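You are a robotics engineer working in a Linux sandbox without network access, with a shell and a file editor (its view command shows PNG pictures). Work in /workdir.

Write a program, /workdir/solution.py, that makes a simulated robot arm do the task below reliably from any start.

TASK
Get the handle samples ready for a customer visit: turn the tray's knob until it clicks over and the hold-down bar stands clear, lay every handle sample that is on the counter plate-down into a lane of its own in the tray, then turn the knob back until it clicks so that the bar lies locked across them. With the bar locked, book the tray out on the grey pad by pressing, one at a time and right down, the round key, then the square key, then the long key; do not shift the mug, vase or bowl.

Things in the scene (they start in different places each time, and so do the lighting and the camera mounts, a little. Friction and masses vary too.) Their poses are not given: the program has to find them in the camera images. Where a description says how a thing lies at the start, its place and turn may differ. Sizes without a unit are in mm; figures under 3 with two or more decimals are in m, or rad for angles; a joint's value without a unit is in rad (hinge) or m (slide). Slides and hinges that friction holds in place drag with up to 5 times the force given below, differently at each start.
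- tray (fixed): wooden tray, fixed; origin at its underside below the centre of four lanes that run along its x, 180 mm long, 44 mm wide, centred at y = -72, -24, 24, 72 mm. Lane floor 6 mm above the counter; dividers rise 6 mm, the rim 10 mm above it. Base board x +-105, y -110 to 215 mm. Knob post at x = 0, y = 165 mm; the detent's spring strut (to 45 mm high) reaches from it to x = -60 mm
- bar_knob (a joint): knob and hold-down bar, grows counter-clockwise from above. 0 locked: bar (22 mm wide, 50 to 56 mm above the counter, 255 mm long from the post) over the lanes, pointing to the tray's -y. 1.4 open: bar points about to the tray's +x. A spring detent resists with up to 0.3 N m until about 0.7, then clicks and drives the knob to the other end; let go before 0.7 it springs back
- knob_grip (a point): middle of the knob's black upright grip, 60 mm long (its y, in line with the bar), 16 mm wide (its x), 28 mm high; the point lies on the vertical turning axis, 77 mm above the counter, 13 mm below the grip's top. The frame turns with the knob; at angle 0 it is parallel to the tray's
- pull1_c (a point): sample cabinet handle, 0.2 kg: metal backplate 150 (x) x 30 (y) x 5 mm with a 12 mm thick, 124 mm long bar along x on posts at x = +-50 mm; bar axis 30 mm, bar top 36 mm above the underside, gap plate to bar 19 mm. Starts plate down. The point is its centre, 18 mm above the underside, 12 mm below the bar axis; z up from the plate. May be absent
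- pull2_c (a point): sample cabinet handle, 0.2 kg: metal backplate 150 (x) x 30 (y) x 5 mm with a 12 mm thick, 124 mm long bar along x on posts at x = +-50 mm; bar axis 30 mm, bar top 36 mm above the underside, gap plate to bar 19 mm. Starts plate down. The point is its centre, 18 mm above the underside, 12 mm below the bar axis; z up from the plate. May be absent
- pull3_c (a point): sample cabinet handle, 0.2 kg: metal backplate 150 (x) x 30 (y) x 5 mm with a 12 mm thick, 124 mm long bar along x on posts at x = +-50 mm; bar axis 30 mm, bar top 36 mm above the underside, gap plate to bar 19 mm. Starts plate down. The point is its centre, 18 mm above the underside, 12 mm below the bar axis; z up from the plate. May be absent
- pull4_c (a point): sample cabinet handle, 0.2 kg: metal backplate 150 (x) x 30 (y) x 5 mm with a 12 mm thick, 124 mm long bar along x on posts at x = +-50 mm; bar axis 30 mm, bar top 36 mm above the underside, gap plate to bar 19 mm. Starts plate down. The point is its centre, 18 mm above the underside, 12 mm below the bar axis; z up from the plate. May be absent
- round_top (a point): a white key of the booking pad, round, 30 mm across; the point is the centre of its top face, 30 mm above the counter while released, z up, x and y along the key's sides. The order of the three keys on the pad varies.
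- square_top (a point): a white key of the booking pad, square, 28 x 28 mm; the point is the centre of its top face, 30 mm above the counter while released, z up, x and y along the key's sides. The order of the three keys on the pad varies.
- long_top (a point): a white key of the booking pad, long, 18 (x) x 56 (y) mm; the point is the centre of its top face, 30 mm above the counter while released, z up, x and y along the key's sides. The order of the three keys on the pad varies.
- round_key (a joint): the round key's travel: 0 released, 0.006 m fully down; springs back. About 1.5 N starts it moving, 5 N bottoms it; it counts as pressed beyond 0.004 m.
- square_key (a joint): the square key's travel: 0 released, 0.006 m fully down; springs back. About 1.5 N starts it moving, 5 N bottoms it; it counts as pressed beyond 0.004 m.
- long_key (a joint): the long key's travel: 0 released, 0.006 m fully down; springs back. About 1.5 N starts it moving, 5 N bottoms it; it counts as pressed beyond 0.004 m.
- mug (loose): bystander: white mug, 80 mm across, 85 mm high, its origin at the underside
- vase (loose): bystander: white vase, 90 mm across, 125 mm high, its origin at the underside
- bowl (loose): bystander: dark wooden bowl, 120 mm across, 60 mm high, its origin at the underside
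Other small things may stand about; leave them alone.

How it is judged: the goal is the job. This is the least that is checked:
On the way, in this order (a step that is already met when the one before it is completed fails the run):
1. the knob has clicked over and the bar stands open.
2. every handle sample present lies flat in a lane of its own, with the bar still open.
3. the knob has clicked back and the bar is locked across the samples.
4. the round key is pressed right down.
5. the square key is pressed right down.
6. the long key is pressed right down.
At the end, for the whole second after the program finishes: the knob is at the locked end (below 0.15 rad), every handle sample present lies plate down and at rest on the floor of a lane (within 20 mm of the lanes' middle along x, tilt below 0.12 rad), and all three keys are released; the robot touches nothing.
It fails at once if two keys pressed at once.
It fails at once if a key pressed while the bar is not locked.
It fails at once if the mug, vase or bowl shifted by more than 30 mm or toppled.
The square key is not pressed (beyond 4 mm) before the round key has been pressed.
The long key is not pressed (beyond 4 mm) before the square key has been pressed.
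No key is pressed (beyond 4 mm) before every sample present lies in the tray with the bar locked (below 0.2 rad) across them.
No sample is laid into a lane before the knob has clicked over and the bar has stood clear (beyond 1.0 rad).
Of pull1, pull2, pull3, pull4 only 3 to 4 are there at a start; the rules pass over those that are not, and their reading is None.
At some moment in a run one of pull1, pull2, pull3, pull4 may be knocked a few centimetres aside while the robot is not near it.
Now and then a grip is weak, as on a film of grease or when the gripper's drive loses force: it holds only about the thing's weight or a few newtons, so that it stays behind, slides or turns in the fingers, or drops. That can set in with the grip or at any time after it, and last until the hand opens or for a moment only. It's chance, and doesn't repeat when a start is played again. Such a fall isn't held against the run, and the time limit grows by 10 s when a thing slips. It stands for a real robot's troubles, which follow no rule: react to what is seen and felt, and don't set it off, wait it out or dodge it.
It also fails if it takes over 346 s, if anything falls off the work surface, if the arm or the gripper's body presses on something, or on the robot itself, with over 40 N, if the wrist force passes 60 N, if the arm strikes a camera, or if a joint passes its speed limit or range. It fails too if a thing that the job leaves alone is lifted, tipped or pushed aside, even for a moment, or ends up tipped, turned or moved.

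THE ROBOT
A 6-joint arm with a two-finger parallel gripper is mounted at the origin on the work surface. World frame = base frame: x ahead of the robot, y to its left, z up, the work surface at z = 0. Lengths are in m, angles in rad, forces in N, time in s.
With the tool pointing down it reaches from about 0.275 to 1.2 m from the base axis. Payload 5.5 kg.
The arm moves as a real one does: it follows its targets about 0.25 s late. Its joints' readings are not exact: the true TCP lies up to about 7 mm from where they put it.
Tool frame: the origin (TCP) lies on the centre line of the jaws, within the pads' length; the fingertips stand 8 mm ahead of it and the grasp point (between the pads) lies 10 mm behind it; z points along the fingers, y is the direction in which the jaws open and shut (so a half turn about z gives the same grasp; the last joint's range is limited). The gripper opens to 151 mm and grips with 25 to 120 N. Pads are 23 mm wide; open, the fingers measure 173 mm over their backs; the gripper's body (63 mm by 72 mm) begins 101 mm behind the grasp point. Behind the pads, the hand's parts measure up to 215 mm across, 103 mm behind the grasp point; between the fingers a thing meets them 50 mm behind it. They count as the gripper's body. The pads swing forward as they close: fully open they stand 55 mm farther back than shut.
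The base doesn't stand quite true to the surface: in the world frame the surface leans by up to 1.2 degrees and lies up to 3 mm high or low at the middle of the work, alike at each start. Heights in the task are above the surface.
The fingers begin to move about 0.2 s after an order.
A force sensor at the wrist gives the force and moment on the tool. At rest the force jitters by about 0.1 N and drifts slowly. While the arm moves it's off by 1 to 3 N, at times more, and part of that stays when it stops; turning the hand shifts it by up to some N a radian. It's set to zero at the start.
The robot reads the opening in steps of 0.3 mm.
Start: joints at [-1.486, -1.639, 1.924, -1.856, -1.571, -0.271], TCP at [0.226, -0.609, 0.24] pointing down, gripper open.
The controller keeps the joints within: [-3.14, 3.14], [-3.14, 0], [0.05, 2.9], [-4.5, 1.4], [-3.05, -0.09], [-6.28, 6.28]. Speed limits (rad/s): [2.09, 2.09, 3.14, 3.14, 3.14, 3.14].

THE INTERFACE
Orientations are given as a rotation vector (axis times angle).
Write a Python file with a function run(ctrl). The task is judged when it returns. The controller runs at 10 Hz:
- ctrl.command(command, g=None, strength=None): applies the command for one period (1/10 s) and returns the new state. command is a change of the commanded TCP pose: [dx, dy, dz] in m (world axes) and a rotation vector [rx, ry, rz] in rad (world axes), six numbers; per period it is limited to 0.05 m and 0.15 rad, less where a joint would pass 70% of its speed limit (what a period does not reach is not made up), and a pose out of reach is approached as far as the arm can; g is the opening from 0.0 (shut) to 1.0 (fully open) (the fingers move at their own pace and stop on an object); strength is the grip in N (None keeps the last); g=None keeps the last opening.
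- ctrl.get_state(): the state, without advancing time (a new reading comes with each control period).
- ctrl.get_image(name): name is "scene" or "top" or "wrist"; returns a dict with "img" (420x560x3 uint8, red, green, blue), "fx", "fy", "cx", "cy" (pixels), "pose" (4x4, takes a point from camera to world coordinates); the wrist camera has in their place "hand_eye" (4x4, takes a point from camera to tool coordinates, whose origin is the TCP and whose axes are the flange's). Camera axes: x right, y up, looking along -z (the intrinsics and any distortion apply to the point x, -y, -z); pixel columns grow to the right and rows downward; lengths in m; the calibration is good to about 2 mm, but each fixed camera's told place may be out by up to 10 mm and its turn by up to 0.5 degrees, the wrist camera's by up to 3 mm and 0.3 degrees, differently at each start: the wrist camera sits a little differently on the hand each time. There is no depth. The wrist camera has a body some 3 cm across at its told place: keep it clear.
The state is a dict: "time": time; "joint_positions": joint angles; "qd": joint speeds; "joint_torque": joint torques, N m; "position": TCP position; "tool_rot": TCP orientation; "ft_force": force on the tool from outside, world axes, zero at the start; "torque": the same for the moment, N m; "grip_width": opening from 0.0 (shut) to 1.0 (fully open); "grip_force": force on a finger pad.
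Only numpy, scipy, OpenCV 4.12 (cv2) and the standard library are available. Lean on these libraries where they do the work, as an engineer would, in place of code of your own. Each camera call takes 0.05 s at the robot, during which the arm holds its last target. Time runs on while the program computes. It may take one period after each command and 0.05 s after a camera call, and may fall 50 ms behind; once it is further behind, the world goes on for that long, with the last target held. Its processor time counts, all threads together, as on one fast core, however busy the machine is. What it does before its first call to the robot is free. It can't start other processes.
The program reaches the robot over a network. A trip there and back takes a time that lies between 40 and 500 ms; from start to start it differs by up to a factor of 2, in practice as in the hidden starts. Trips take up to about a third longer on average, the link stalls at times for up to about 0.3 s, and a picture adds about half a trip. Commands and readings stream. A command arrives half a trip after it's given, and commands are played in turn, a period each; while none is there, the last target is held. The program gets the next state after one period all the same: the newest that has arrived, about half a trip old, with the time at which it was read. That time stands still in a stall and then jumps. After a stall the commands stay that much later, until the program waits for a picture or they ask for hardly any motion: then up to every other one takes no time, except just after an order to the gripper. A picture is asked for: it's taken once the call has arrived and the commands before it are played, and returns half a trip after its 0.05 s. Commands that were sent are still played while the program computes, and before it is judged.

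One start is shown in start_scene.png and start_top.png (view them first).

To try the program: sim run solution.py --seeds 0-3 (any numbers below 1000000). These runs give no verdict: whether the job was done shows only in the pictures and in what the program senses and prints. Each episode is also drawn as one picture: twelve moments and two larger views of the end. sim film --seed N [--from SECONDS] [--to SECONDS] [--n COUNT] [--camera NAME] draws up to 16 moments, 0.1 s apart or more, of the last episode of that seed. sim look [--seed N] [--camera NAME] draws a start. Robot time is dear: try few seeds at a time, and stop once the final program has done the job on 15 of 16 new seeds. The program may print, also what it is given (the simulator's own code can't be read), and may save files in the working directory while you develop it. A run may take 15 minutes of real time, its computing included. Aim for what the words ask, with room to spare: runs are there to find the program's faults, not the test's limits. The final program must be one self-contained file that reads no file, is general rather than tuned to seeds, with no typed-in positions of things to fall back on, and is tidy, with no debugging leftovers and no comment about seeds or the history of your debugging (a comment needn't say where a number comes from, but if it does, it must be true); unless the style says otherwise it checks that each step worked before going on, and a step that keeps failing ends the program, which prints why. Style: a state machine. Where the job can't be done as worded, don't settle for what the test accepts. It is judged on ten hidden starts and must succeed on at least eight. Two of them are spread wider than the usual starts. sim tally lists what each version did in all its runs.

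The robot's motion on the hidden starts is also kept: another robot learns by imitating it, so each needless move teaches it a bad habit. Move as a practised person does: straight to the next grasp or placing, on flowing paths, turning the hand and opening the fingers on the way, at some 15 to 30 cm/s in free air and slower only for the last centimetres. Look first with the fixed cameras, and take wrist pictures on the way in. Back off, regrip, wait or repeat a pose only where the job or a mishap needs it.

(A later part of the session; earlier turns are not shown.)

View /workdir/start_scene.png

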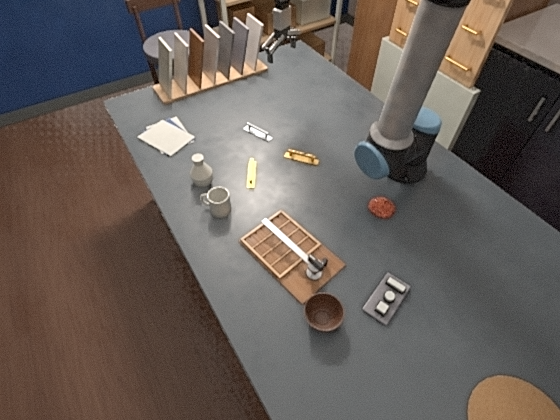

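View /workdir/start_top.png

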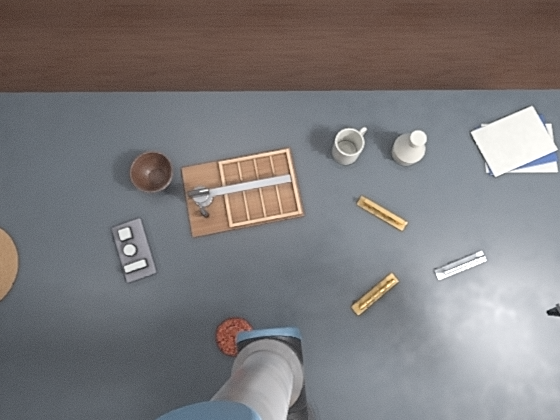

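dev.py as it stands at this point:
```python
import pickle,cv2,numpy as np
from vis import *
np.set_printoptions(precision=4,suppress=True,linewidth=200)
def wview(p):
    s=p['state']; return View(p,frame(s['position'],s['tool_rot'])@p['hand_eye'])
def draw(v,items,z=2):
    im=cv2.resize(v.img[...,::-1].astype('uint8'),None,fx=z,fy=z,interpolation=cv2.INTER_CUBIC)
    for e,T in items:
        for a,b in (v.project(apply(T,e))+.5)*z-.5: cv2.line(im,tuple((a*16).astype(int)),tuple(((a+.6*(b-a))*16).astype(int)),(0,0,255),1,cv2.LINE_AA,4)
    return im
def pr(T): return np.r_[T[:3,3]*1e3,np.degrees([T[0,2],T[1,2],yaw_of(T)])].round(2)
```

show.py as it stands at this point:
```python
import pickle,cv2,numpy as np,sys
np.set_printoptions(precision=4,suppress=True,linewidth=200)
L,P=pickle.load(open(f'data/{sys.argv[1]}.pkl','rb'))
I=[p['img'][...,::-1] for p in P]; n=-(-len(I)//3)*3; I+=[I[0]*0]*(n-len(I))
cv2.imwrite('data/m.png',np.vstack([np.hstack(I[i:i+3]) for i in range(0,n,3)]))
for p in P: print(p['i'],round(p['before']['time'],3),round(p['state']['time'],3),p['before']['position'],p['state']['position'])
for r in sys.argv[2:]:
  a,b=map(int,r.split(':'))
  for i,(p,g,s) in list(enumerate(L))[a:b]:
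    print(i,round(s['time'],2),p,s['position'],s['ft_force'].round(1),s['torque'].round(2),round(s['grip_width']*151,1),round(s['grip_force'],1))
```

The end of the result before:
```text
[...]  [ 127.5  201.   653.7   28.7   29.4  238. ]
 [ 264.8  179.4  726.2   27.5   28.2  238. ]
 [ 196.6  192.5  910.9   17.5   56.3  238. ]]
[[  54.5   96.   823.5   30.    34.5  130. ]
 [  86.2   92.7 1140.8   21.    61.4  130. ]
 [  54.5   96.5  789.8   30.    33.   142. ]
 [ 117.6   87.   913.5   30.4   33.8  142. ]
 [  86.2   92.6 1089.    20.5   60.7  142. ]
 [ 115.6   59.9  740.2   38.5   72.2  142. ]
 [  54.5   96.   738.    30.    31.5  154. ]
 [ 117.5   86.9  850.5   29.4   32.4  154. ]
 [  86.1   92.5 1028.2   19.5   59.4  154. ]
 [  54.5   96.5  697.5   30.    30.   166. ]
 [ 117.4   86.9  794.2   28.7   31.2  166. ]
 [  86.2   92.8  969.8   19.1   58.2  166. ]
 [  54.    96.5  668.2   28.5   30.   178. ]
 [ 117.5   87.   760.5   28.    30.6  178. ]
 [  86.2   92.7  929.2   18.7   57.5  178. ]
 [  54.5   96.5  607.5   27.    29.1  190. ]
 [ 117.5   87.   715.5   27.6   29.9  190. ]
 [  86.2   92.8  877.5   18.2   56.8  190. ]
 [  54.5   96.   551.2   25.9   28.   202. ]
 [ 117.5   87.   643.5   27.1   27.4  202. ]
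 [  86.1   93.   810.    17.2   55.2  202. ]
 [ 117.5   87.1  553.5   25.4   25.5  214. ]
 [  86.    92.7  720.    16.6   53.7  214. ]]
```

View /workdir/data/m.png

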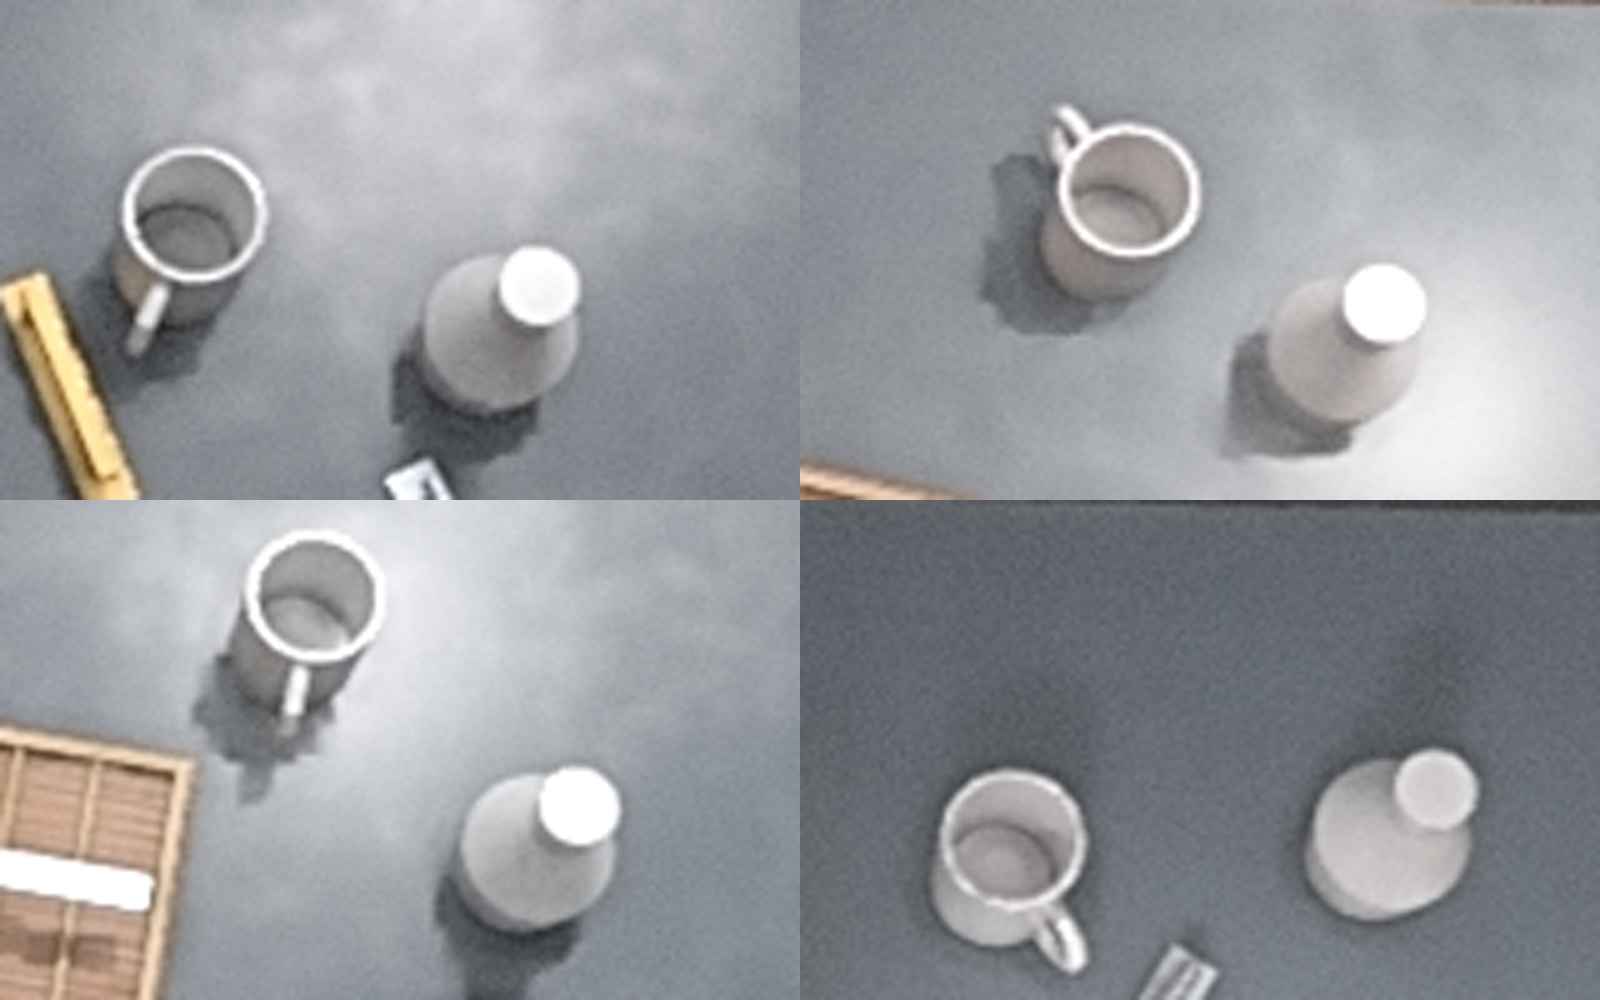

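```bash
cd /workdir; mkdir -p looks; time (for s in $(seq 100 219); do f=$(sim look --seed $s --camera top | awk '{print $2}'); mv $f looks/$s.png; done); ls looks | wc -l
cat > t3.py <<'E'
from dev import *
import time,glob
from multiprocessing import Pool
D=[pickle.load(open(f,'rb')) for f in sorted(glob.glob('data/start*.pkl'))]
Tm=np.eye(4); Tm[:3,3]=np.mean([d['top']['pose'][:3,3] for d in D],0); Tm[:3,:3]=Rotation.from_matrix([d['top']['pose'][:3,:3] for d in D]).mean().as_matrix()
O=frame((.55,-.1,0))
def one(f):
    c=dict(D[0]['top']); c['img']=cv2.imread(f)[...,::-1]; v=View(c,Tm)
    T,s=search_tray(v,frame((.55,0,0)),.55,.006,np.arange(0,6.28,.1))
    H=[h for h in search_handles(v,O,.65,.0025,.25) if not(abs(apply(np.linalg.inv(T),h[0][:3,3])-(0,.05,0))<(.11,.17,1)).all() and h[0][0,3]>.27]
    p,m=ring_score(v,O,.04,.085); M=[(p.pose(c,w)[:3,3],m[w,c]) for w,c in peaks(m,.5,21)]; M=[x for x in M if x[0][0]>.3]
    p,a=ring_score(v,O,.022,.125); b=ring_score(v,O,.045,.045)[1]; a=(a+cv2.dilate(b,np.ones((3,3))))/2; V=[(p.pose(c,w)[:3,3],a[w,c]) for w,c in peaks(a,.3,21)]
    def near(q): 
        l=[abs(apply(np.linalg.inv(h[0]),q)[:2])*1e3 for h in H if h[1]>.5]; return min(l,key=lambda x:np.hypot(*x)).round()
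    return f,round(s,2),pr(T)[[0,1,5]].round(),np.round([h[1] for h in H[2:6]],2),'mug',np.round([x[1] for x in M[:2]],2),near(M[0][0]),'vase',np.round([x[1] for x in V[:2]],2),near(V[0][0])
if __name__=='__main__':
  for r in Pool(4).map(one,sorted(glob.glob('looks/*.png'))): print(*r)
E
OMP_NUM_THREADS=1 python3 t3.py
```

```text
120
looks/100.png 1.33 [676.   6. -10.] [0.9  0.75 0.33 0.32] mug [0.85 0.59] [ 78. 113.] vase [0.83 0.5 ] [36. 98.]
looks/101.png 1.18 [502. 114.  -5.] [0.79 0.3  0.26] mug [0.89 0.55] [105. 127.] vase [0.83 0.5 ] [ 70. 124.]
looks/102.png 1.25 [436.  36.  -5.] [0.85 0.82 0.3  0.26] mug [0.83 0.6 ] [107. 171.] vase [0.81 0.44] [145.  64.]
looks/103.png 1.11 [526.  54.  11.] [0.83 0.37 0.37 0.29] mug [0.72 0.71] [132. 102.] vase [0.74 0.5 ] [139. 128.]
looks/104.png 1.25 [622.  72. -10.] [0.79 0.35 0.28 0.28] mug [0.86 0.56] [ 60. 235.] vase [0.83 0.5 ] [111. 168.]
looks/105.png 1.21 [634.  12.   0.] [0.66 0.29 0.28 0.27] mug [0.89 0.56] [233.   7.] vase [0.79 0.47] [ 72. 196.]
looks/106.png 1.46 [628. -24.  -5.] [0.76 0.26 0.25] mug [0.89 0.63] [ 97. 218.] vase [0.81 0.51] [242.  40.]
looks/107.png 1.34 [616. -12.   6.] [0.81 0.8  0.29 0.27] mug [0.78 0.6 ] [92. 93.] vase [0.82 0.46] [75. 89.]
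looks/108.png 1.13 [646. -72.  -5.] [0.88 0.86 0.32 0.28] mug [0.92 0.53] [237.  27.] vase [0.81 0.42] [ 59. 117.]
looks/109.png 1.4 [616. -12.   0.] [0.67 0.28 0.28 0.26] mug [0.88 0.58] [239.  29.] vase [0.82 0.46] [ 85. 185.]
looks/110.png 1.54 [670. -48.   0.] [0.65 0.27 0.25] mug [0.91 0.55] [187. 219.] vase [0.79 0.53] [ 48. 123.]
looks/111.png 1.24 [580. 108.  11.] [0.77 0.35 0.32 0.27] mug [0.84 0.61] [187. 156.] vase [0.8  0.45] [ 15. 195.]
looks/112.png 1.12 [616. -48. -16.] [0.69 0.34 0.3  0.27] mug [0.85 0.56] [223. 112.] vase [0.79 0.5 ] [132. 214.]
looks/113.png 1.33 [604. -30.   0.] [0.76 0.25 0.25] mug [0.83 0.63] [112. 245.] vase [0.82 0.47] [164. 110.]
looks/114.png 1.22 [508. -42.   6.] [0.75 0.28 0.28 0.26] mug [0.86 0.54] [143. 170.] vase [0.8  0.51] [175.   3.]
looks/115.png 1.15 [538.  36.   6.] [0.87 0.58 0.28 0.28] mug [0.89 0.52] [ 26. 207.] vase [0.81 0.48] [102. 199.]
looks/116.png 0.96 [424. 144.  11.] [0.87 0.69 0.31 0.28] mug [0.89 0.62] [112. 235.] vase [0.81 0.48] [ 31. 161.]
looks/117.png 1.32 [640.  24.   0.] [0.86 0.4  0.33 0.28] mug [0.88] [275.  34.] vase [0.68 0.52] [95. 97.]
looks/118.png 1.25 [652. -60. -10.] [0.85 0.76 0.28 0.27] mug [0.85 0.59] [194. 141.] vase [0.81 0.55] [15. 95.]
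looks/119.png 1.15 [562. -72. -10.] [0.87 0.82 0.29 0.28] mug [0.91 0.5 ] [160. 132.] vase [0.81 0.53] [ 5. 92.]
looks/120.png 1.19 [544.  18.  11.] [0.74 0.28 0.26] mug [0.9  0.65] [216.  95.] vase [0.84 0.44] [196.  16.]
looks/121.png 1.21 [634. 114.   6.] [0.74 0.73 0.31 0.26] mug [0.85 0.61] [159. 124.] vase [0.77 0.48] [ 64. 250.]
looks/122.png 1.29 [484.  54.  -5.] [0.81 0.79 0.27 0.26] mug [0.93 0.61] [ 76. 138.] vase [0.82 0.45] [ 13. 104.]
looks/123.png 1.32 [610. -36.  -5.] [0.83 0.28 0.26 0.25] mug [0.82 0.65] [186.  90.] vase [0.79 0.48] [138. 120.]
looks/124.png 1.32 [526. -18.   0.] [0.88 0.74 0.28 0.26] mug [0.86 0.53] [120. 127.] vase [0.84 0.44] [ 51. 182.]
looks/125.png 1.28 [664. -54.  -5.] [0.83 0.81 0.28 0.27] mug [0.82 0.59] [179. 152.] vase [0.8  0.51] [224.   6.]
looks/126.png 1.22 [502. 156.  11.] [0.84 0.81 0.28 0.27] mug [0.9  0.56] [166.  77.] vase [0.83 0.46] [138.  63.]
looks/127.png 1.41 [502.  66.  11.] [0.82 0.82 0.32 0.27] mug [0.86 0.56] [129.  94.] vase [0.81 0.44] [  1. 170.]
looks/128.png 1.48 [466. 126.   0.] [0.85 0.85 0.38 0.28] mug [0.91 0.62] [ 87. 109.] vase [0.83 0.45] [125. 101.]
looks/129.png 1.34 [442.  84.   6.] [0.76 0.75 0.28 0.27] mug [0.76 0.6 ] [  3. 166.] vase [0.85 0.51] [130. 215.]
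looks/130.png 1.28 [406.  84.   0.] [0.83 0.31] mug [0.82 0.69] [ 27. 140.] vase [0.77 0.49] [120.  72.]
looks/131.png 1.49 [658. 102. -16.] [0.83 0.76 0.28 0.26] mug [0.8  0.59] [ 87. 178.] vase [0.84 0.46] [83. 97.]
looks/132.png 1.29 [556. -30.  11.] [0.82 0.74 0.27 0.26] mug [0.89 0.57] [169.  66.] vase [0.82 0.53] [ 13. 130.]
looks/133.png 1.53 [652. 108.  -5.] [0.87 0.31 0.26] mug [0.88 0.68] [124.  97.] vase [0.76 0.54] [ 85. 137.]
looks/134.png 1.28 [556.   6.  11.] [0.87 0.66 0.27] mug [0.86 0.6 ] [198. 173.] vase [0.83 0.52] [151.  25.]
looks/135.png 1.35 [610.  96.  11.] [0.88 0.8  0.39 0.34] mug [0.87 0.64] [182.  54.] vase [0.75 0.51] [225.  35.]
looks/136.png 1.26 [580.  36.   0.] [0.85 0.74 0.27 0.26] mug [0.75 0.56] [143.  68.] vase [0.82 0.45] [193. 107.]
looks/137.png 1.08 [592.   0.   6.] [0.86 0.83 0.34 0.33] mug [0.86 0.59] [193.   8.] vase [0.83 0.5 ] [ 50. 145.]
looks/138.png 1.4 [430.  42.  11.] [0.82 0.74 0.33 0.26] mug [0.88 0.59] [ 30. 121.] vase [0.78 0.45] [ 82. 121.]
looks/139.png 1.39 [508.  12. -10.] [0.83 0.46 0.27 0.27] mug [0.91 0.61] [89. 84.] vase [0.79 0.5 ] [68. 93.]
looks/140.png 1.07 [520. 174.  -5.] [0.68 0.37 0.27 0.26] mug [0.9  0.59] [249. 261.] vase [0.8  0.49] [150. 133.]
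looks/141.png 1.19 [592. 150. -16.] [0.75 0.28 0.27] mug [0.89 0.57] [140. 118.] vase [0.77 0.51] [ 34. 121.]
looks/142.png 1.1 [472.  66.  11.] [0.83 0.28] mug [0.9  0.58] [256. 101.] vase [0.79 0.51] [312.  72.]
looks/143.png 1.24 [466. -18.   6.] [0.69 0.28] mug [0.89 0.51] [298.  77.] vase [0.83 0.49] [173.  98.]
looks/144.png 1.31 [412. 114.   0.] [0.76 0.73 0.28] mug [0.89 0.59] [127. 205.] vase [0.83 0.49] [148.   9.]
looks/145.png 1.12 [556. 126. -10.] [0.83 0.35 0.27 0.27] mug [0.8  0.61] [ 73. 114.] vase [0.83 0.45] [ 96. 175.]
looks/146.png 1.15 [604.  72.   6.] [0.76 0.71 0.33 0.33] mug [0.9  0.58] [143. 171.] vase [0.78 0.45] [236.  12.]
looks/147.png 1.45 [550.  54.   0.] [0.83 0.83 0.29 0.28] mug [0.89 0.58] [121. 180.] vase [0.8  0.48] [154.  53.]
looks/148.png 1.19 [466. -54.   6.] [0.74 0.26] mug [0.93 0.56] [ 44. 257.] vase [0.64 0.46] [144. 102.]
looks/149.png 1.34 [568.  18.   0.] [0.79 0.27] mug [0.91 0.54] [  7. 258.] vase [0.8  0.47] [67. 88.]
looks/150.png 1.04 [586. 156.  -5.] [0.75 0.73 0.31 0.29] mug [0.78 0.56] [162. 197.] vase [0.84 0.43] [167.  43.]
looks/151.png 1.36 [610.  96.   0.] [0.75 0.72 0.35 0.28] mug [0.86 0.65] [ 33. 195.] vase [0.83 0.49] [143.  17.]
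looks/152.png 1.21 [460.  42.   0.] [0.82 0.78 0.33 0.32] mug [0.89 0.53] [ 35. 162.] vase [0.8  0.46] [ 98. 116.]
looks/153.png 1.22 [622.  36.  11.] [0.85 0.81 0.26 0.26] mug [0.85 0.67] [179.  26.] vase [0.83 0.45] [137.  67.]
looks/154.png 1.31 [454.  90.  -5.] [0.83 0.81 0.28 0.27] mug [0.8  0.62] [117. 162.] vase [0.79 0.52] [171.   7.]
looks/155.png 1.31 [604. 138.   6.] [0.8  0.78 0.28 0.27] mug [0.85 0.55] [109. 126.] vase [0.82 0.48] [ 29. 125.]
looks/156.png 1.29 [472. -24. -10.] [0.85 0.27 0.26] mug [0.9  0.56] [118.  81.] vase [0.81 0.48] [204.  28.]
looks/157.png 1.63 [592.  18.   0.] [0.81 0.78 0.37 0.36] mug [0.86 0.62] [144. 155.] vase [0.8  0.54] [150.   0.]
looks/158.png 1.3 [592. 156.   0.] [0.82 0.64 0.33 0.27] mug [0.83 0.58] [220. 110.] vase [0.83 0.52] [152.  20.]
looks/159.png 1.38 [604. -42. -10.] [0.79 0.26] mug [0.87 0.58] [229.  79.] vase [0.75 0.49] [60. 98.]
looks/160.png 1.47 [496.  84.   0.] [0.89 0.32 0.26] mug [0.84 0.57] [ 45. 198.] vase [0.68 0.46] [145. 127.]
looks/161.png 1.48 [484. 144.  -5.] [0.82 0.74 0.35 0.32] mug [0.86 0.53] [164.  64.] vase [0.78 0.51] [175.  20.]
looks/162.png 1.24 [568.  84.   0.] [0.87 0.39 0.27] mug [0.9 0.6] [114. 139.] vase [0.78 0.48] [250.  34.]
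looks/163.png 1.16 [676.  90.   6.] [0.83 0.8  0.32 0.27] mug [0.89 0.6 ] [170.  88.] vase [0.83 0.54] [139.  83.]
looks/164.png 1.29 [550. 132. -10.] [0.83 0.33 0.28] mug [0.76 0.66] [302. 111.] vase [0.84 0.46] [148. 180.]
looks/165.png 1.26 [448.  -6.   6.] [0.79 0.39 0.27 0.25] mug [0.89 0.63] [ 26. 136.] vase [0.8  0.44] [157. 156.]
looks/166.png 1.23 [652. -84. -10.] [0.71 0.67 0.33 0.3 ] mug [0.87 0.56] [172.  47.] vase [0.82 0.47] [ 94. 154.]
looks/167.png 1.36 [502. 114. -10.] [0.84 0.27] mug [0.93 0.57] [197. 126.] vase [0.8  0.49] [  5. 110.]
looks/168.png 1.29 [550. -18.   6.] [0.88 0.28 0.26 0.26] mug [0.72 0.65] [ 79. 161.] vase [0.83 0.42] [101. 120.]
looks/169.png 1.41 [454.  42.   0.] [0.77 0.75 0.28 0.27] mug [0.91 0.61] [137. 211.] vase [0.8  0.48] [ 25. 161.]
looks/170.png 1.45 [634. -12.   6.] [0.85 0.35 0.27 0.26] mug [0.91 0.52] [265.  24.] vase [0.7 0.5] [102. 111.]
looks/171.png 1.27 [550. 168.   0.] [0.87 0.31 0.27 0.25] mug [0.9  0.57] [202.  95.] vase [0.82 0.53] [122.  90.]
looks/172.png 1.27 [508. -60.  -5.] [0.69 0.33 0.29 0.25] mug [0.9  0.58] [135.  50.] vase [0.84 0.5 ] [20. 92.]
looks/173.png 1.36 [508. -12.   6.] [0.72 0.27 0.26] mug [0.91 0.58] [230.  65.] vase [0.8  0.46] [162. 100.]
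looks/174.png 1.27 [532.  48.   0.] [0.72 0.71 0.54 0.3 ] mug [0.88 0.57] [170.  75.] vase [0.82 0.55] [175. 105.]
looks/175.png 1.34 [586. -36. -10.] [0.71 0.65 0.34 0.25] mug [0.86 0.54] [147. 144.] vase [0.79 0.48] [ 5. 95.]
looks/176.png 1.26 [640.  30.  11.] [0.79 0.46 0.28 0.27] mug [0.88 0.54] [207. 196.] vase [0.82 0.47] [  2. 129.]
looks/177.png 1.19 [424.  54.   0.] [0.87 0.26] mug [0.84 0.65] [153.  50.] vase [0.81 0.53] [ 24. 156.]
looks/178.png 1.29 [574. -42.   6.] [0.86 0.84 0.29 0.26] mug [0.91 0.53] [202.  60.] vase [0.79 0.45] [ 57. 165.]
looks/179.png 1.12 [592. -24. -10.] [0.82 0.79 0.29 0.29] mug [0.9  0.67] [ 90. 188.] vase [0.84 0.43] [75. 89.]
looks/180.png 1.39 [412. 120.   0.] [0.85 0.82 0.35 0.3 ] mug [0.77 0.64] [252.  63.] vase [0.81 0.47] [ 66. 115.]
looks/181.png 1.16 [610.  60.  11.] [0.85 0.34 0.28 0.27] mug [0.86 0.57] [101. 127.] vase [0.78 0.5 ] [140.  71.]
looks/182.png 1.48 [430.   0.   0.] [0.76 0.27 0.25] mug [0.86 0.52] [234.  46.] vase [0.69 0.5 ] [ 29. 157.]
looks/183.png 1.36 [622.   6. -10.] [0.8  0.77 0.34 0.31] mug [0.82 0.6 ] [ 20. 112.] vase [0.77 0.47] [170.  61.]
looks/184.png 1.33 [586.  12.   6.] [0.8  0.27 0.27] mug [0.85 0.57] [ 27. 232.] vase [0.74 0.46] [151.  59.]
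looks/185.png 1.28 [568.  60.  -5.] [0.79 0.77 0.29] mug [0.72 0.71] [204.  50.] vase [0.83 0.48] [128. 184.]
looks/186.png 1.2 [526.  48.   6.] [0.84 0.3  0.28 0.27] mug [0.87 0.6 ] [147.  70.] vase [0.79 0.48] [ 71. 104.]
looks/187.png 1.1 [616.  18.  -5.] [0.84 0.84 0.35 0.32] mug [0.84 0.53] [ 38. 157.] vase [0.79 0.45] [117.  86.]
looks/188.png 1.31 [610.  -6.   6.] [0.75 0.27 0.26] mug [0.88 0.61] [ 22. 322.] vase [0.85 0.46] [ 60. 179.]
looks/189.png 1.03 [508. -72.   6.] [0.8  0.74 0.3  0.28] mug [0.89 0.54] [ 97. 232.] vase [0.78 0.43] [197.  13.]
looks/190.png 1.3 [610. -30.   6.] [0.8  0.35 0.29 0.28] mug [0.85 0.6 ] [ 85. 222.] vase [0.82 0.45] [138.  72.]
looks/191.png 1.31 [580. -30.  -5.] [0.88 0.83 0.3  0.28] mug [0.88 0.53] [226.  37.] vase [0.85 0.46] [136.  69.]
looks/192.png 1.29 [646.   0. -10.] [0.81 0.28 0.27 0.27] mug [0.92 0.57] [174.  14.] vase [0.83 0.5 ] [200.  91.]
looks/193.png 1.26 [610. 120. -16.] [0.82 0.77 0.27 0.27] mug [0.93 0.57] [ 43. 157.] vase [0.81 0.46] [203.  70.]
looks/194.png 1.25 [634.  60.  -5.] [0.88 0.34 0.27] mug [0.82 0.59] [134. 158.] vase [0.81 0.52] [  9. 205.]
looks/195.png 1.29 [592. -24.  -5.] [0.86 0.8  0.3  0.29] mug [0.89 0.61] [171.  12.] vase [0.82 0.5 ] [ 81. 127.]
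looks/196.png 1.2 [514. 132.   6.] [0.86 0.37 0.26 0.25] mug [0.84 0.62] [ 64. 170.] vase [0.78 0.5 ] [ 89. 157.]
looks/197.png 1.44 [652.  72.  -5.] [0.74 0.28 0.26] mug [0.88 0.53] [110. 130.] vase [0.72 0.46] [ 40. 174.]
looks/198.png 1.2 [538. 132.   6.] [0.76 0.28 0.28 0.26] mug [0.72 0.6 ] [143. 245.] vase [0.83 0.51] [ 40. 173.]
looks/199.png 1.12 [670. -18. -10.] [0.86 0.29 0.26] mug [0.9  0.53] [  9. 173.] vase [0.75 0.48] [120. 110.]
looks/200.png 1.61 [502.  30.   0.] [0.84 0.77 0.31 0.27] mug [0.86 0.59] [ 12. 306.] vase [0.82 0.42] [188. 182.]
looks/201.png 1.43 [634. -54.   6.] [0.86 0.27 0.27 0.26] mug [0.92 0.64] [213. 237.] vase [0.81 0.43] [ 50. 165.]
looks/202.png 1.37 [562.  48.   6.] [0.81 0.34 0.27 0.26] mug [0.84 0.59] [188.  36.] vase [0.79 0.54] [ 64. 142.]
looks/203.png 1.23 [610. 126.  -5.] [0.86 0.82 0.33 0.33] mug [0.8  0.65] [ 86. 231.] vase [0.82 0.47] [ 29. 139.]
looks/204.png 1.25 [622.  96.  -5.] [0.86 0.77 0.33 0.27] mug [0.93 0.57] [216. 108.] vase [0.82 0.47] [ 55. 223.]
looks/205.png 1.26 [526.  24.  -5.] [0.78 0.31 0.27] mug [0.87 0.54] [126. 106.] vase [0.76 0.5 ] [121. 125.]
looks/206.png 1.42 [430.  12.  -5.] [0.82 0.25] mug [0.87 0.64] [ 43. 145.] vase [0.81 0.48] [129. 169.]
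looks/207.png 1.33 [490. 120.   0.] [0.83 0.6  0.31 0.28] mug [0.88 0.51] [ 52. 215.] vase [0.79 0.54] [115.  72.]
looks/208.png 1.4 [502.  48.   0.] [0.84 0.29 0.27 0.27] mug [0.77 0.57] [ 54. 143.] vase [0.81 0.45] [134. 122.]
looks/209.png 1.15 [568. -18. -16.] [0.66 0.28] mug [0.9  0.55] [ 31. 164.] vase [0.8  0.47] [189.  52.]
looks/210.png 1.11 [610. -24.   6.] [0.78 0.37 0.27 0.26] mug [0.88 0.59] [ 21. 201.] vase [0.82 0.43] [96. 89.]
looks/211.png 1.31 [586.  60.   0.] [0.75 0.32 0.31 0.28] mug [0.68 0.52] [235. 133.] vase [0.81 0.48] [149. 136.]
looks/212.png 1.29 [472. -18.   0.] [0.86 0.37 0.28] mug [0.89 0.53] [233.  77.] vase [0.78 0.45] [ 57. 201.]
looks/213.png 1.2 [472.  36.   0.] [0.89 0.3  0.29 0.26] mug [0.85 0.58] [  2. 203.] vase [0.81 0.46] [ 79. 156.]
looks/214.png 1.61 [592.   0.   0.] [0.72 0.61 0.28 0.28] mug [0.87 0.53] [126.  69.] vase [0.78 0.44] [108. 142.]
looks/215.png 1.26 [592. 120.  11.] [0.82 0.73 0.31 0.29] mug [0.9  0.67] [210. 155.] vase [0.81 0.58] [148.  61.]
looks/216.png 1.49 [514.  84.   0.] [0.84 0.72 0.35 0.29] mug [0.88 0.6 ] [198. 133.] vase [0.78 0.49] [158.  26.]
looks/217.png 1.32 [454. 108.   0.] [0.85 0.84 0.32 0.29] mug [0.89 0.53] [157.  88.] vase [0.82 0.48] [25. 94.]
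looks/218.png 1.36 [604.  66.   0.] [0.73 0.33 0.29 0.28] mug [0.85 0.63] [192. 117.] vase [0.84 0.5 ] [ 38. 140.]
looks/219.png 1.05 [646. -78.  11.] [0.74 0.72 0.31 0.27] mug [0.93 0.58] [ 60. 228.] vase [0.84 0.41] [169.  30.]

real	3m26.171s
user	0m3.434s
sys	0m0.954s
```

```bash
cd /workdir; cat > t4.py <<'E'
from t3 import *
out=[]
for n in (139,176,117,174,115,207,135,162,165):
    c=dict(D[0]['top']); c['img']=cv2.imread(f'looks/{n}.png')[...,::-1]; v=View(c,Tm)
    H=search_handles(v,O,.65,.0025,.38)
    im=draw(v,[],2)
    for h in H: cv2.putText(im,'%.2f'%h[1],tuple((v.project(h[0][:3,3])*2).astype(int)),0,.5,(0,0,255),1)
    out.append(im[220:680,400:1040])
cv2.imwrite('data/m.png',np.vstack([np.hstack(out[i:i+3]) for i in (0,3,6)]))
E
python3 t4.py
```

View /workdir/data/m.png

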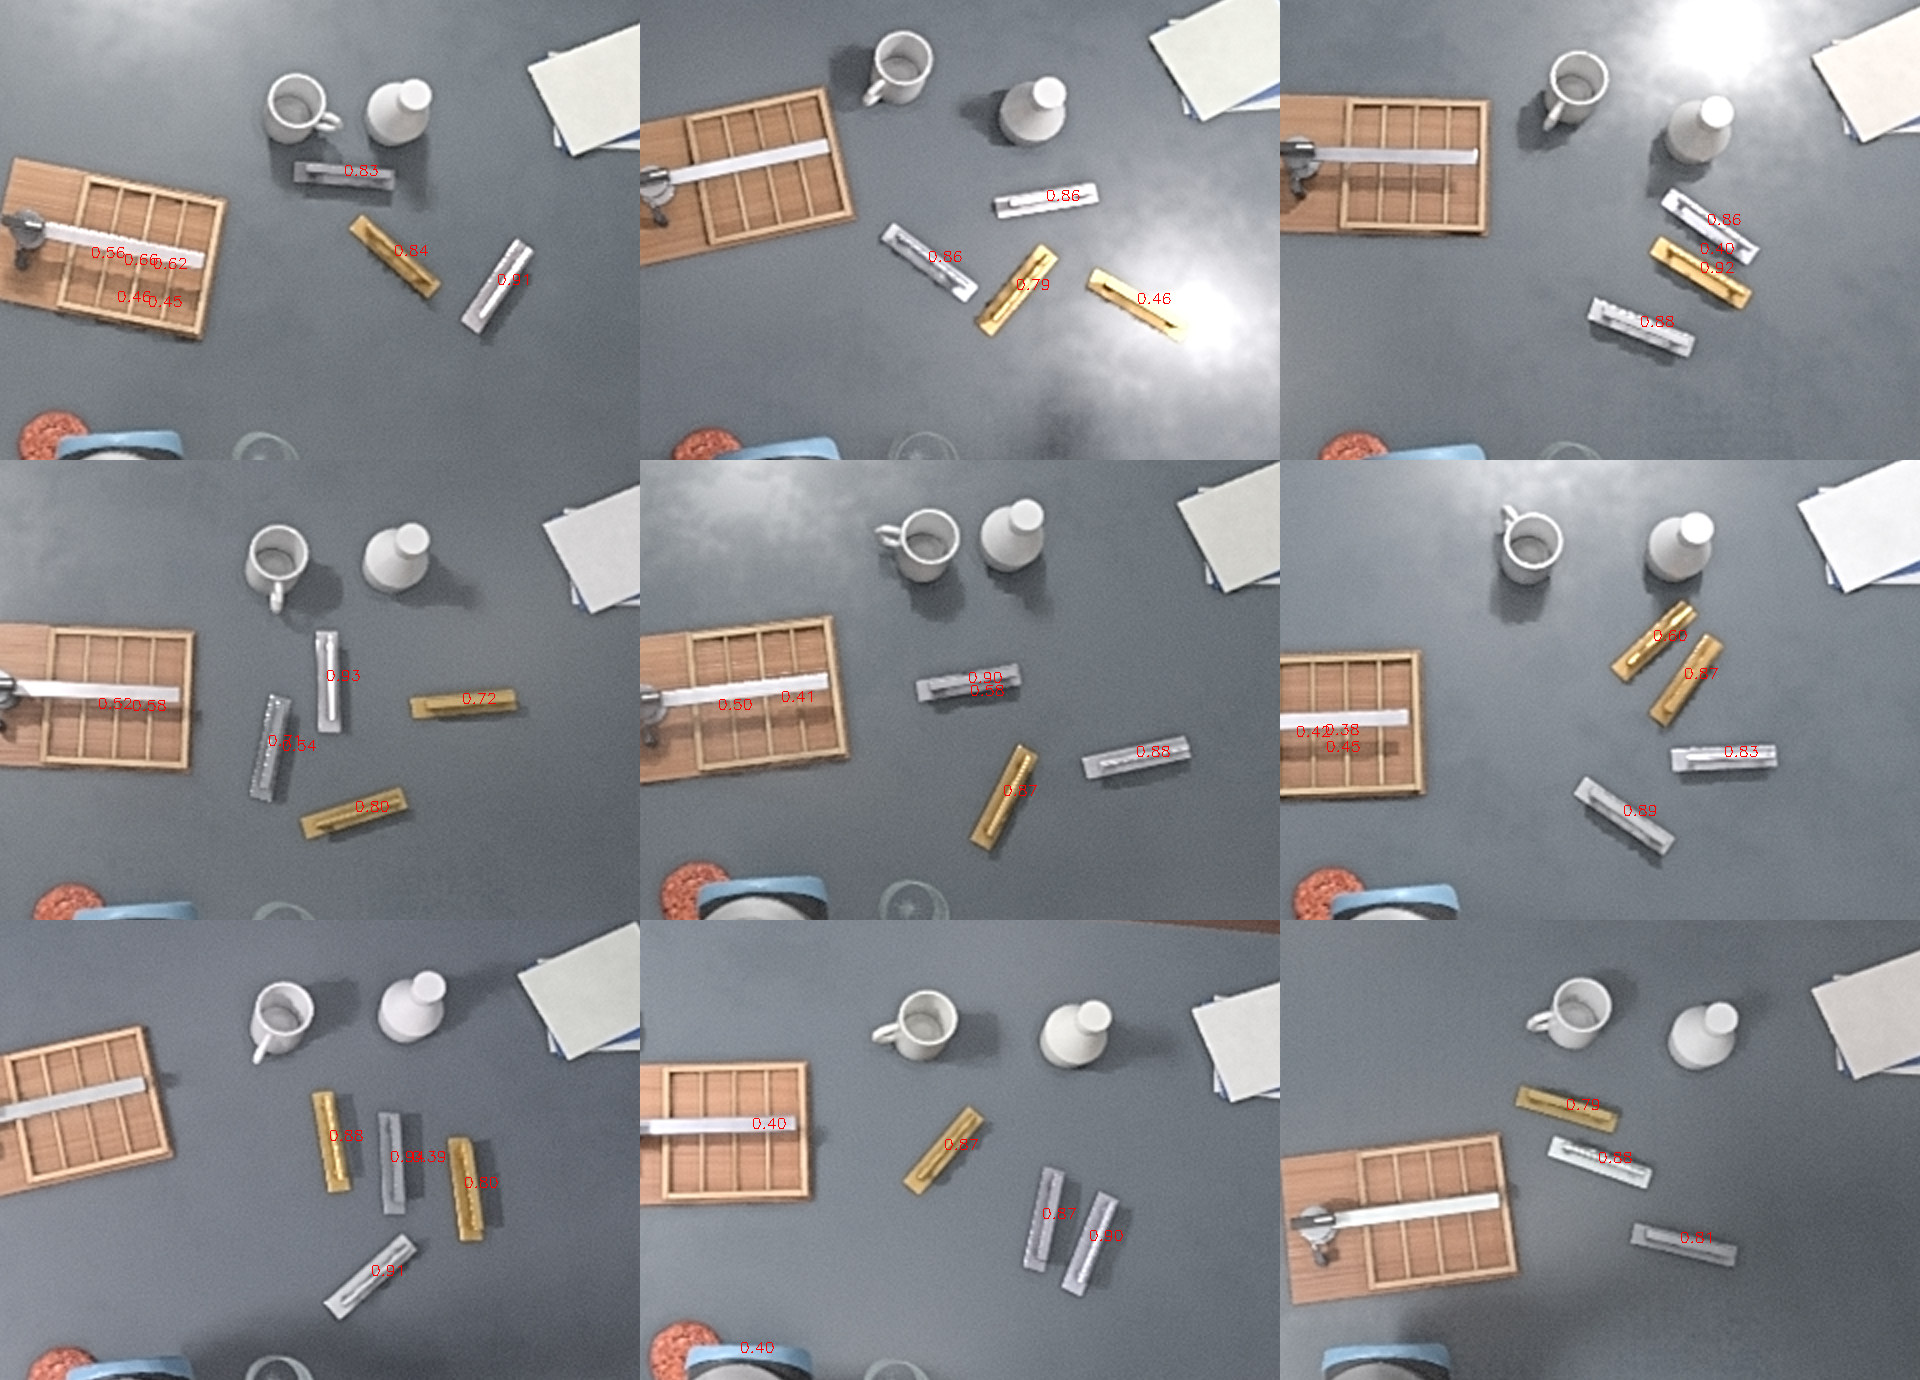

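```bash
cd /workdir; cat > t5.py <<'E'
from t3 import *
def one(d):
    v=View(d['top'],d['top']['pose']); w=View(d['scene'],d['scene']['pose'])
    T,s=search_tray(v,frame((.55,0,0)),.55,.006,np.arange(0,6.28,.1))
    T2,s2=search_tray(w,frame((.55,0,0)),.55,.006,np.arange(0,6.28,.1))
    ok=lambda h:not(abs(apply(np.linalg.inv(T),h[0][:3,3])-(0,.05,0))<(.13,.19,1)).all() and .27<np.hypot(*h[0][:2,3])<.9
    H=[h for h in search_handles(v,O,.65,.0025,.55) if ok(h)]
    G=[h for h in search_handles(w,O,.65,.003,.2) if ok(h)]
    dist=lambda a,b:np.linalg.norm(a[0][:2,3]-b[0][:2,3])
    return (pr(T2)-pr(T))[[0,1,5]],round(s2,2),np.round([max([g[1] for g in G if dist(g,h)<.04]+[0]) for h in H],2),[(round(float(g[1]),2),g[0][:2,3].round(2)) for g in G if min(dist(g,h) for h in H)>.05][:2]
for r in Pool(4).map(one,D): print(*r)
E
OMP_NUM_THREADS=1 python3 t5.py
```

```text
[ 12. -12.   0.] 1.3 [0.6  0.48 0.37 0.34] [(0.35, array([ 0.73, -0.42])), (0.3, array([ 0.79, -0.19]))]
[-30.  -6.   0.] 1.14 [0.54 0.44 0.48 0.49] [(0.35, array([ 0.67, -0.45])), (0.31, array([ 0.72, -0.43]))]
[-12.  12.   0.] 1.33 [0.76 0.57 0.56] [(0.32, array([ 0.69, -0.43])), (0.29, array([ 0.8 , -0.23]))]
[0. 6. 0.] 1.41 [0.66 0.66 0.27] [(0.37, array([ 0.73, -0.16])), (0.31, array([0.56, 0.29]))]
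[  0. -12.   0.] 1.25 [0.49 0.54 0.61 0.6 ] [(0.39, array([ 0.75, -0.26])), (0.36, array([ 0.71, -0.42]))]
[-6. -6.  0.] 0.98 [0.52 0.4  0.33 0.4 ] [(0.48, array([0.34, 0.15])), (0.41, array([0.53, 0.36]))]
[6. 0. 0.] 0.99 [0.68 0.3  0.52 0.45] [(0.33, array([ 0.72, -0.46])), (0.27, array([0.52, 0.42]))]
[-12.   0.   0.] 1.16 [0.6  0.39 0.64 0.6 ] [(0.38, array([ 0.76, -0.19])), (0.35, array([ 0.66, -0.46]))]
[ 6. -6.  0.] 0.84 [0.65 0.55 0.59 0.51] [(0.27, array([0.49, 0.4 ])), (0.26, array([ 0.76, -0.26]))]
[-12.   6.   0.] 1.29 [0.7  0.49 0.41] [(0.36, array([ 0.67, -0.43])), (0.32, array([ 0.77, -0.24]))]
[  6. -12.   0.] 0.85 [0.66 0.82 0.72] [(0.34, array([0.58, 0.33])), (0.29, array([ 0.79, -0.21]))]
[0. 6. 0.] 1.1 [0.46 0.6  0.72 0.51] [(0.4, array([ 0.67, -0.45])), (0.34, array([ 0.69, -0.45]))]
[-18. -12.   0.] 1.33 [0.74 0.29 0.68] [(0.35, array([ 0.68, -0.43])), (0.31, array([0.49, 0.4 ]))]
[ 0. -6.  0.] 1.2 [0.67 0.57 0.65] [(0.39, array([0.53, 0.35])), (0.29, array([ 0.7 , -0.16]))]
[ 0.    0.   -5.73] 1.0 [0.61 0.51 0.56 0.59] [(0.35, array([0.46, 0.47])), (0.27, array([ 0.68, -0.39]))]
[-6.  0.  0.] 1.31 [0.66 0.49 0.51] [(0.28, array([0.44, 0.34])), (0.26, array([ 0.68, -0.4 ]))]
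[ 6. 18.  0.] 1.25 [0.72 0.63 0.82] [(0.28, array([ 0.72, -0.42])), (0.26, array([0.41, 0.42]))]
[ 18.   -12.     4.77] 1.29 [0.58 0.59 0.65 0.46] [(0.44, array([ 0.74, -0.35])), (0.36, array([ 0.75, -0.33]))]
[-18. -12.   0.] 1.04 [0.65 0.56 0.37] [(0.3, array([ 0.72, -0.46])), (0.21, array([ 0.76, -0.23]))]
[0. 0. 0.] 1.07 [0.37 0.42 0.48 0.64] [(0.36, array([ 0.66, -0.44])), (0.32, array([ 0.66, -0.4 ]))]
[ 0. -6.  0.] 0.98 [0.74 0.64 0.61 0.59] [(0.29, array([0.54, 0.42])), (0.26, array([ 0.68, -0.48]))]
[-12. -12.   0.] 1.19 [0.53 0.49 0.56] [(0.4, array([ 0.75, -0.27])), (0.37, array([ 0.69, -0.21]))]
[-12.  12.   0.] 1.11 [0.49 0.34 0.34 0.36] [(0.32, array([0.4 , 0.41])), (0.28, array([ 0.66, -0.42]))]
[-12.    12.     5.73] 1.33 [0.7  0.57 0.49 0.57] [(0.35, array([ 0.67, -0.19])), (0.34, array([ 0.68, -0.21]))]
```

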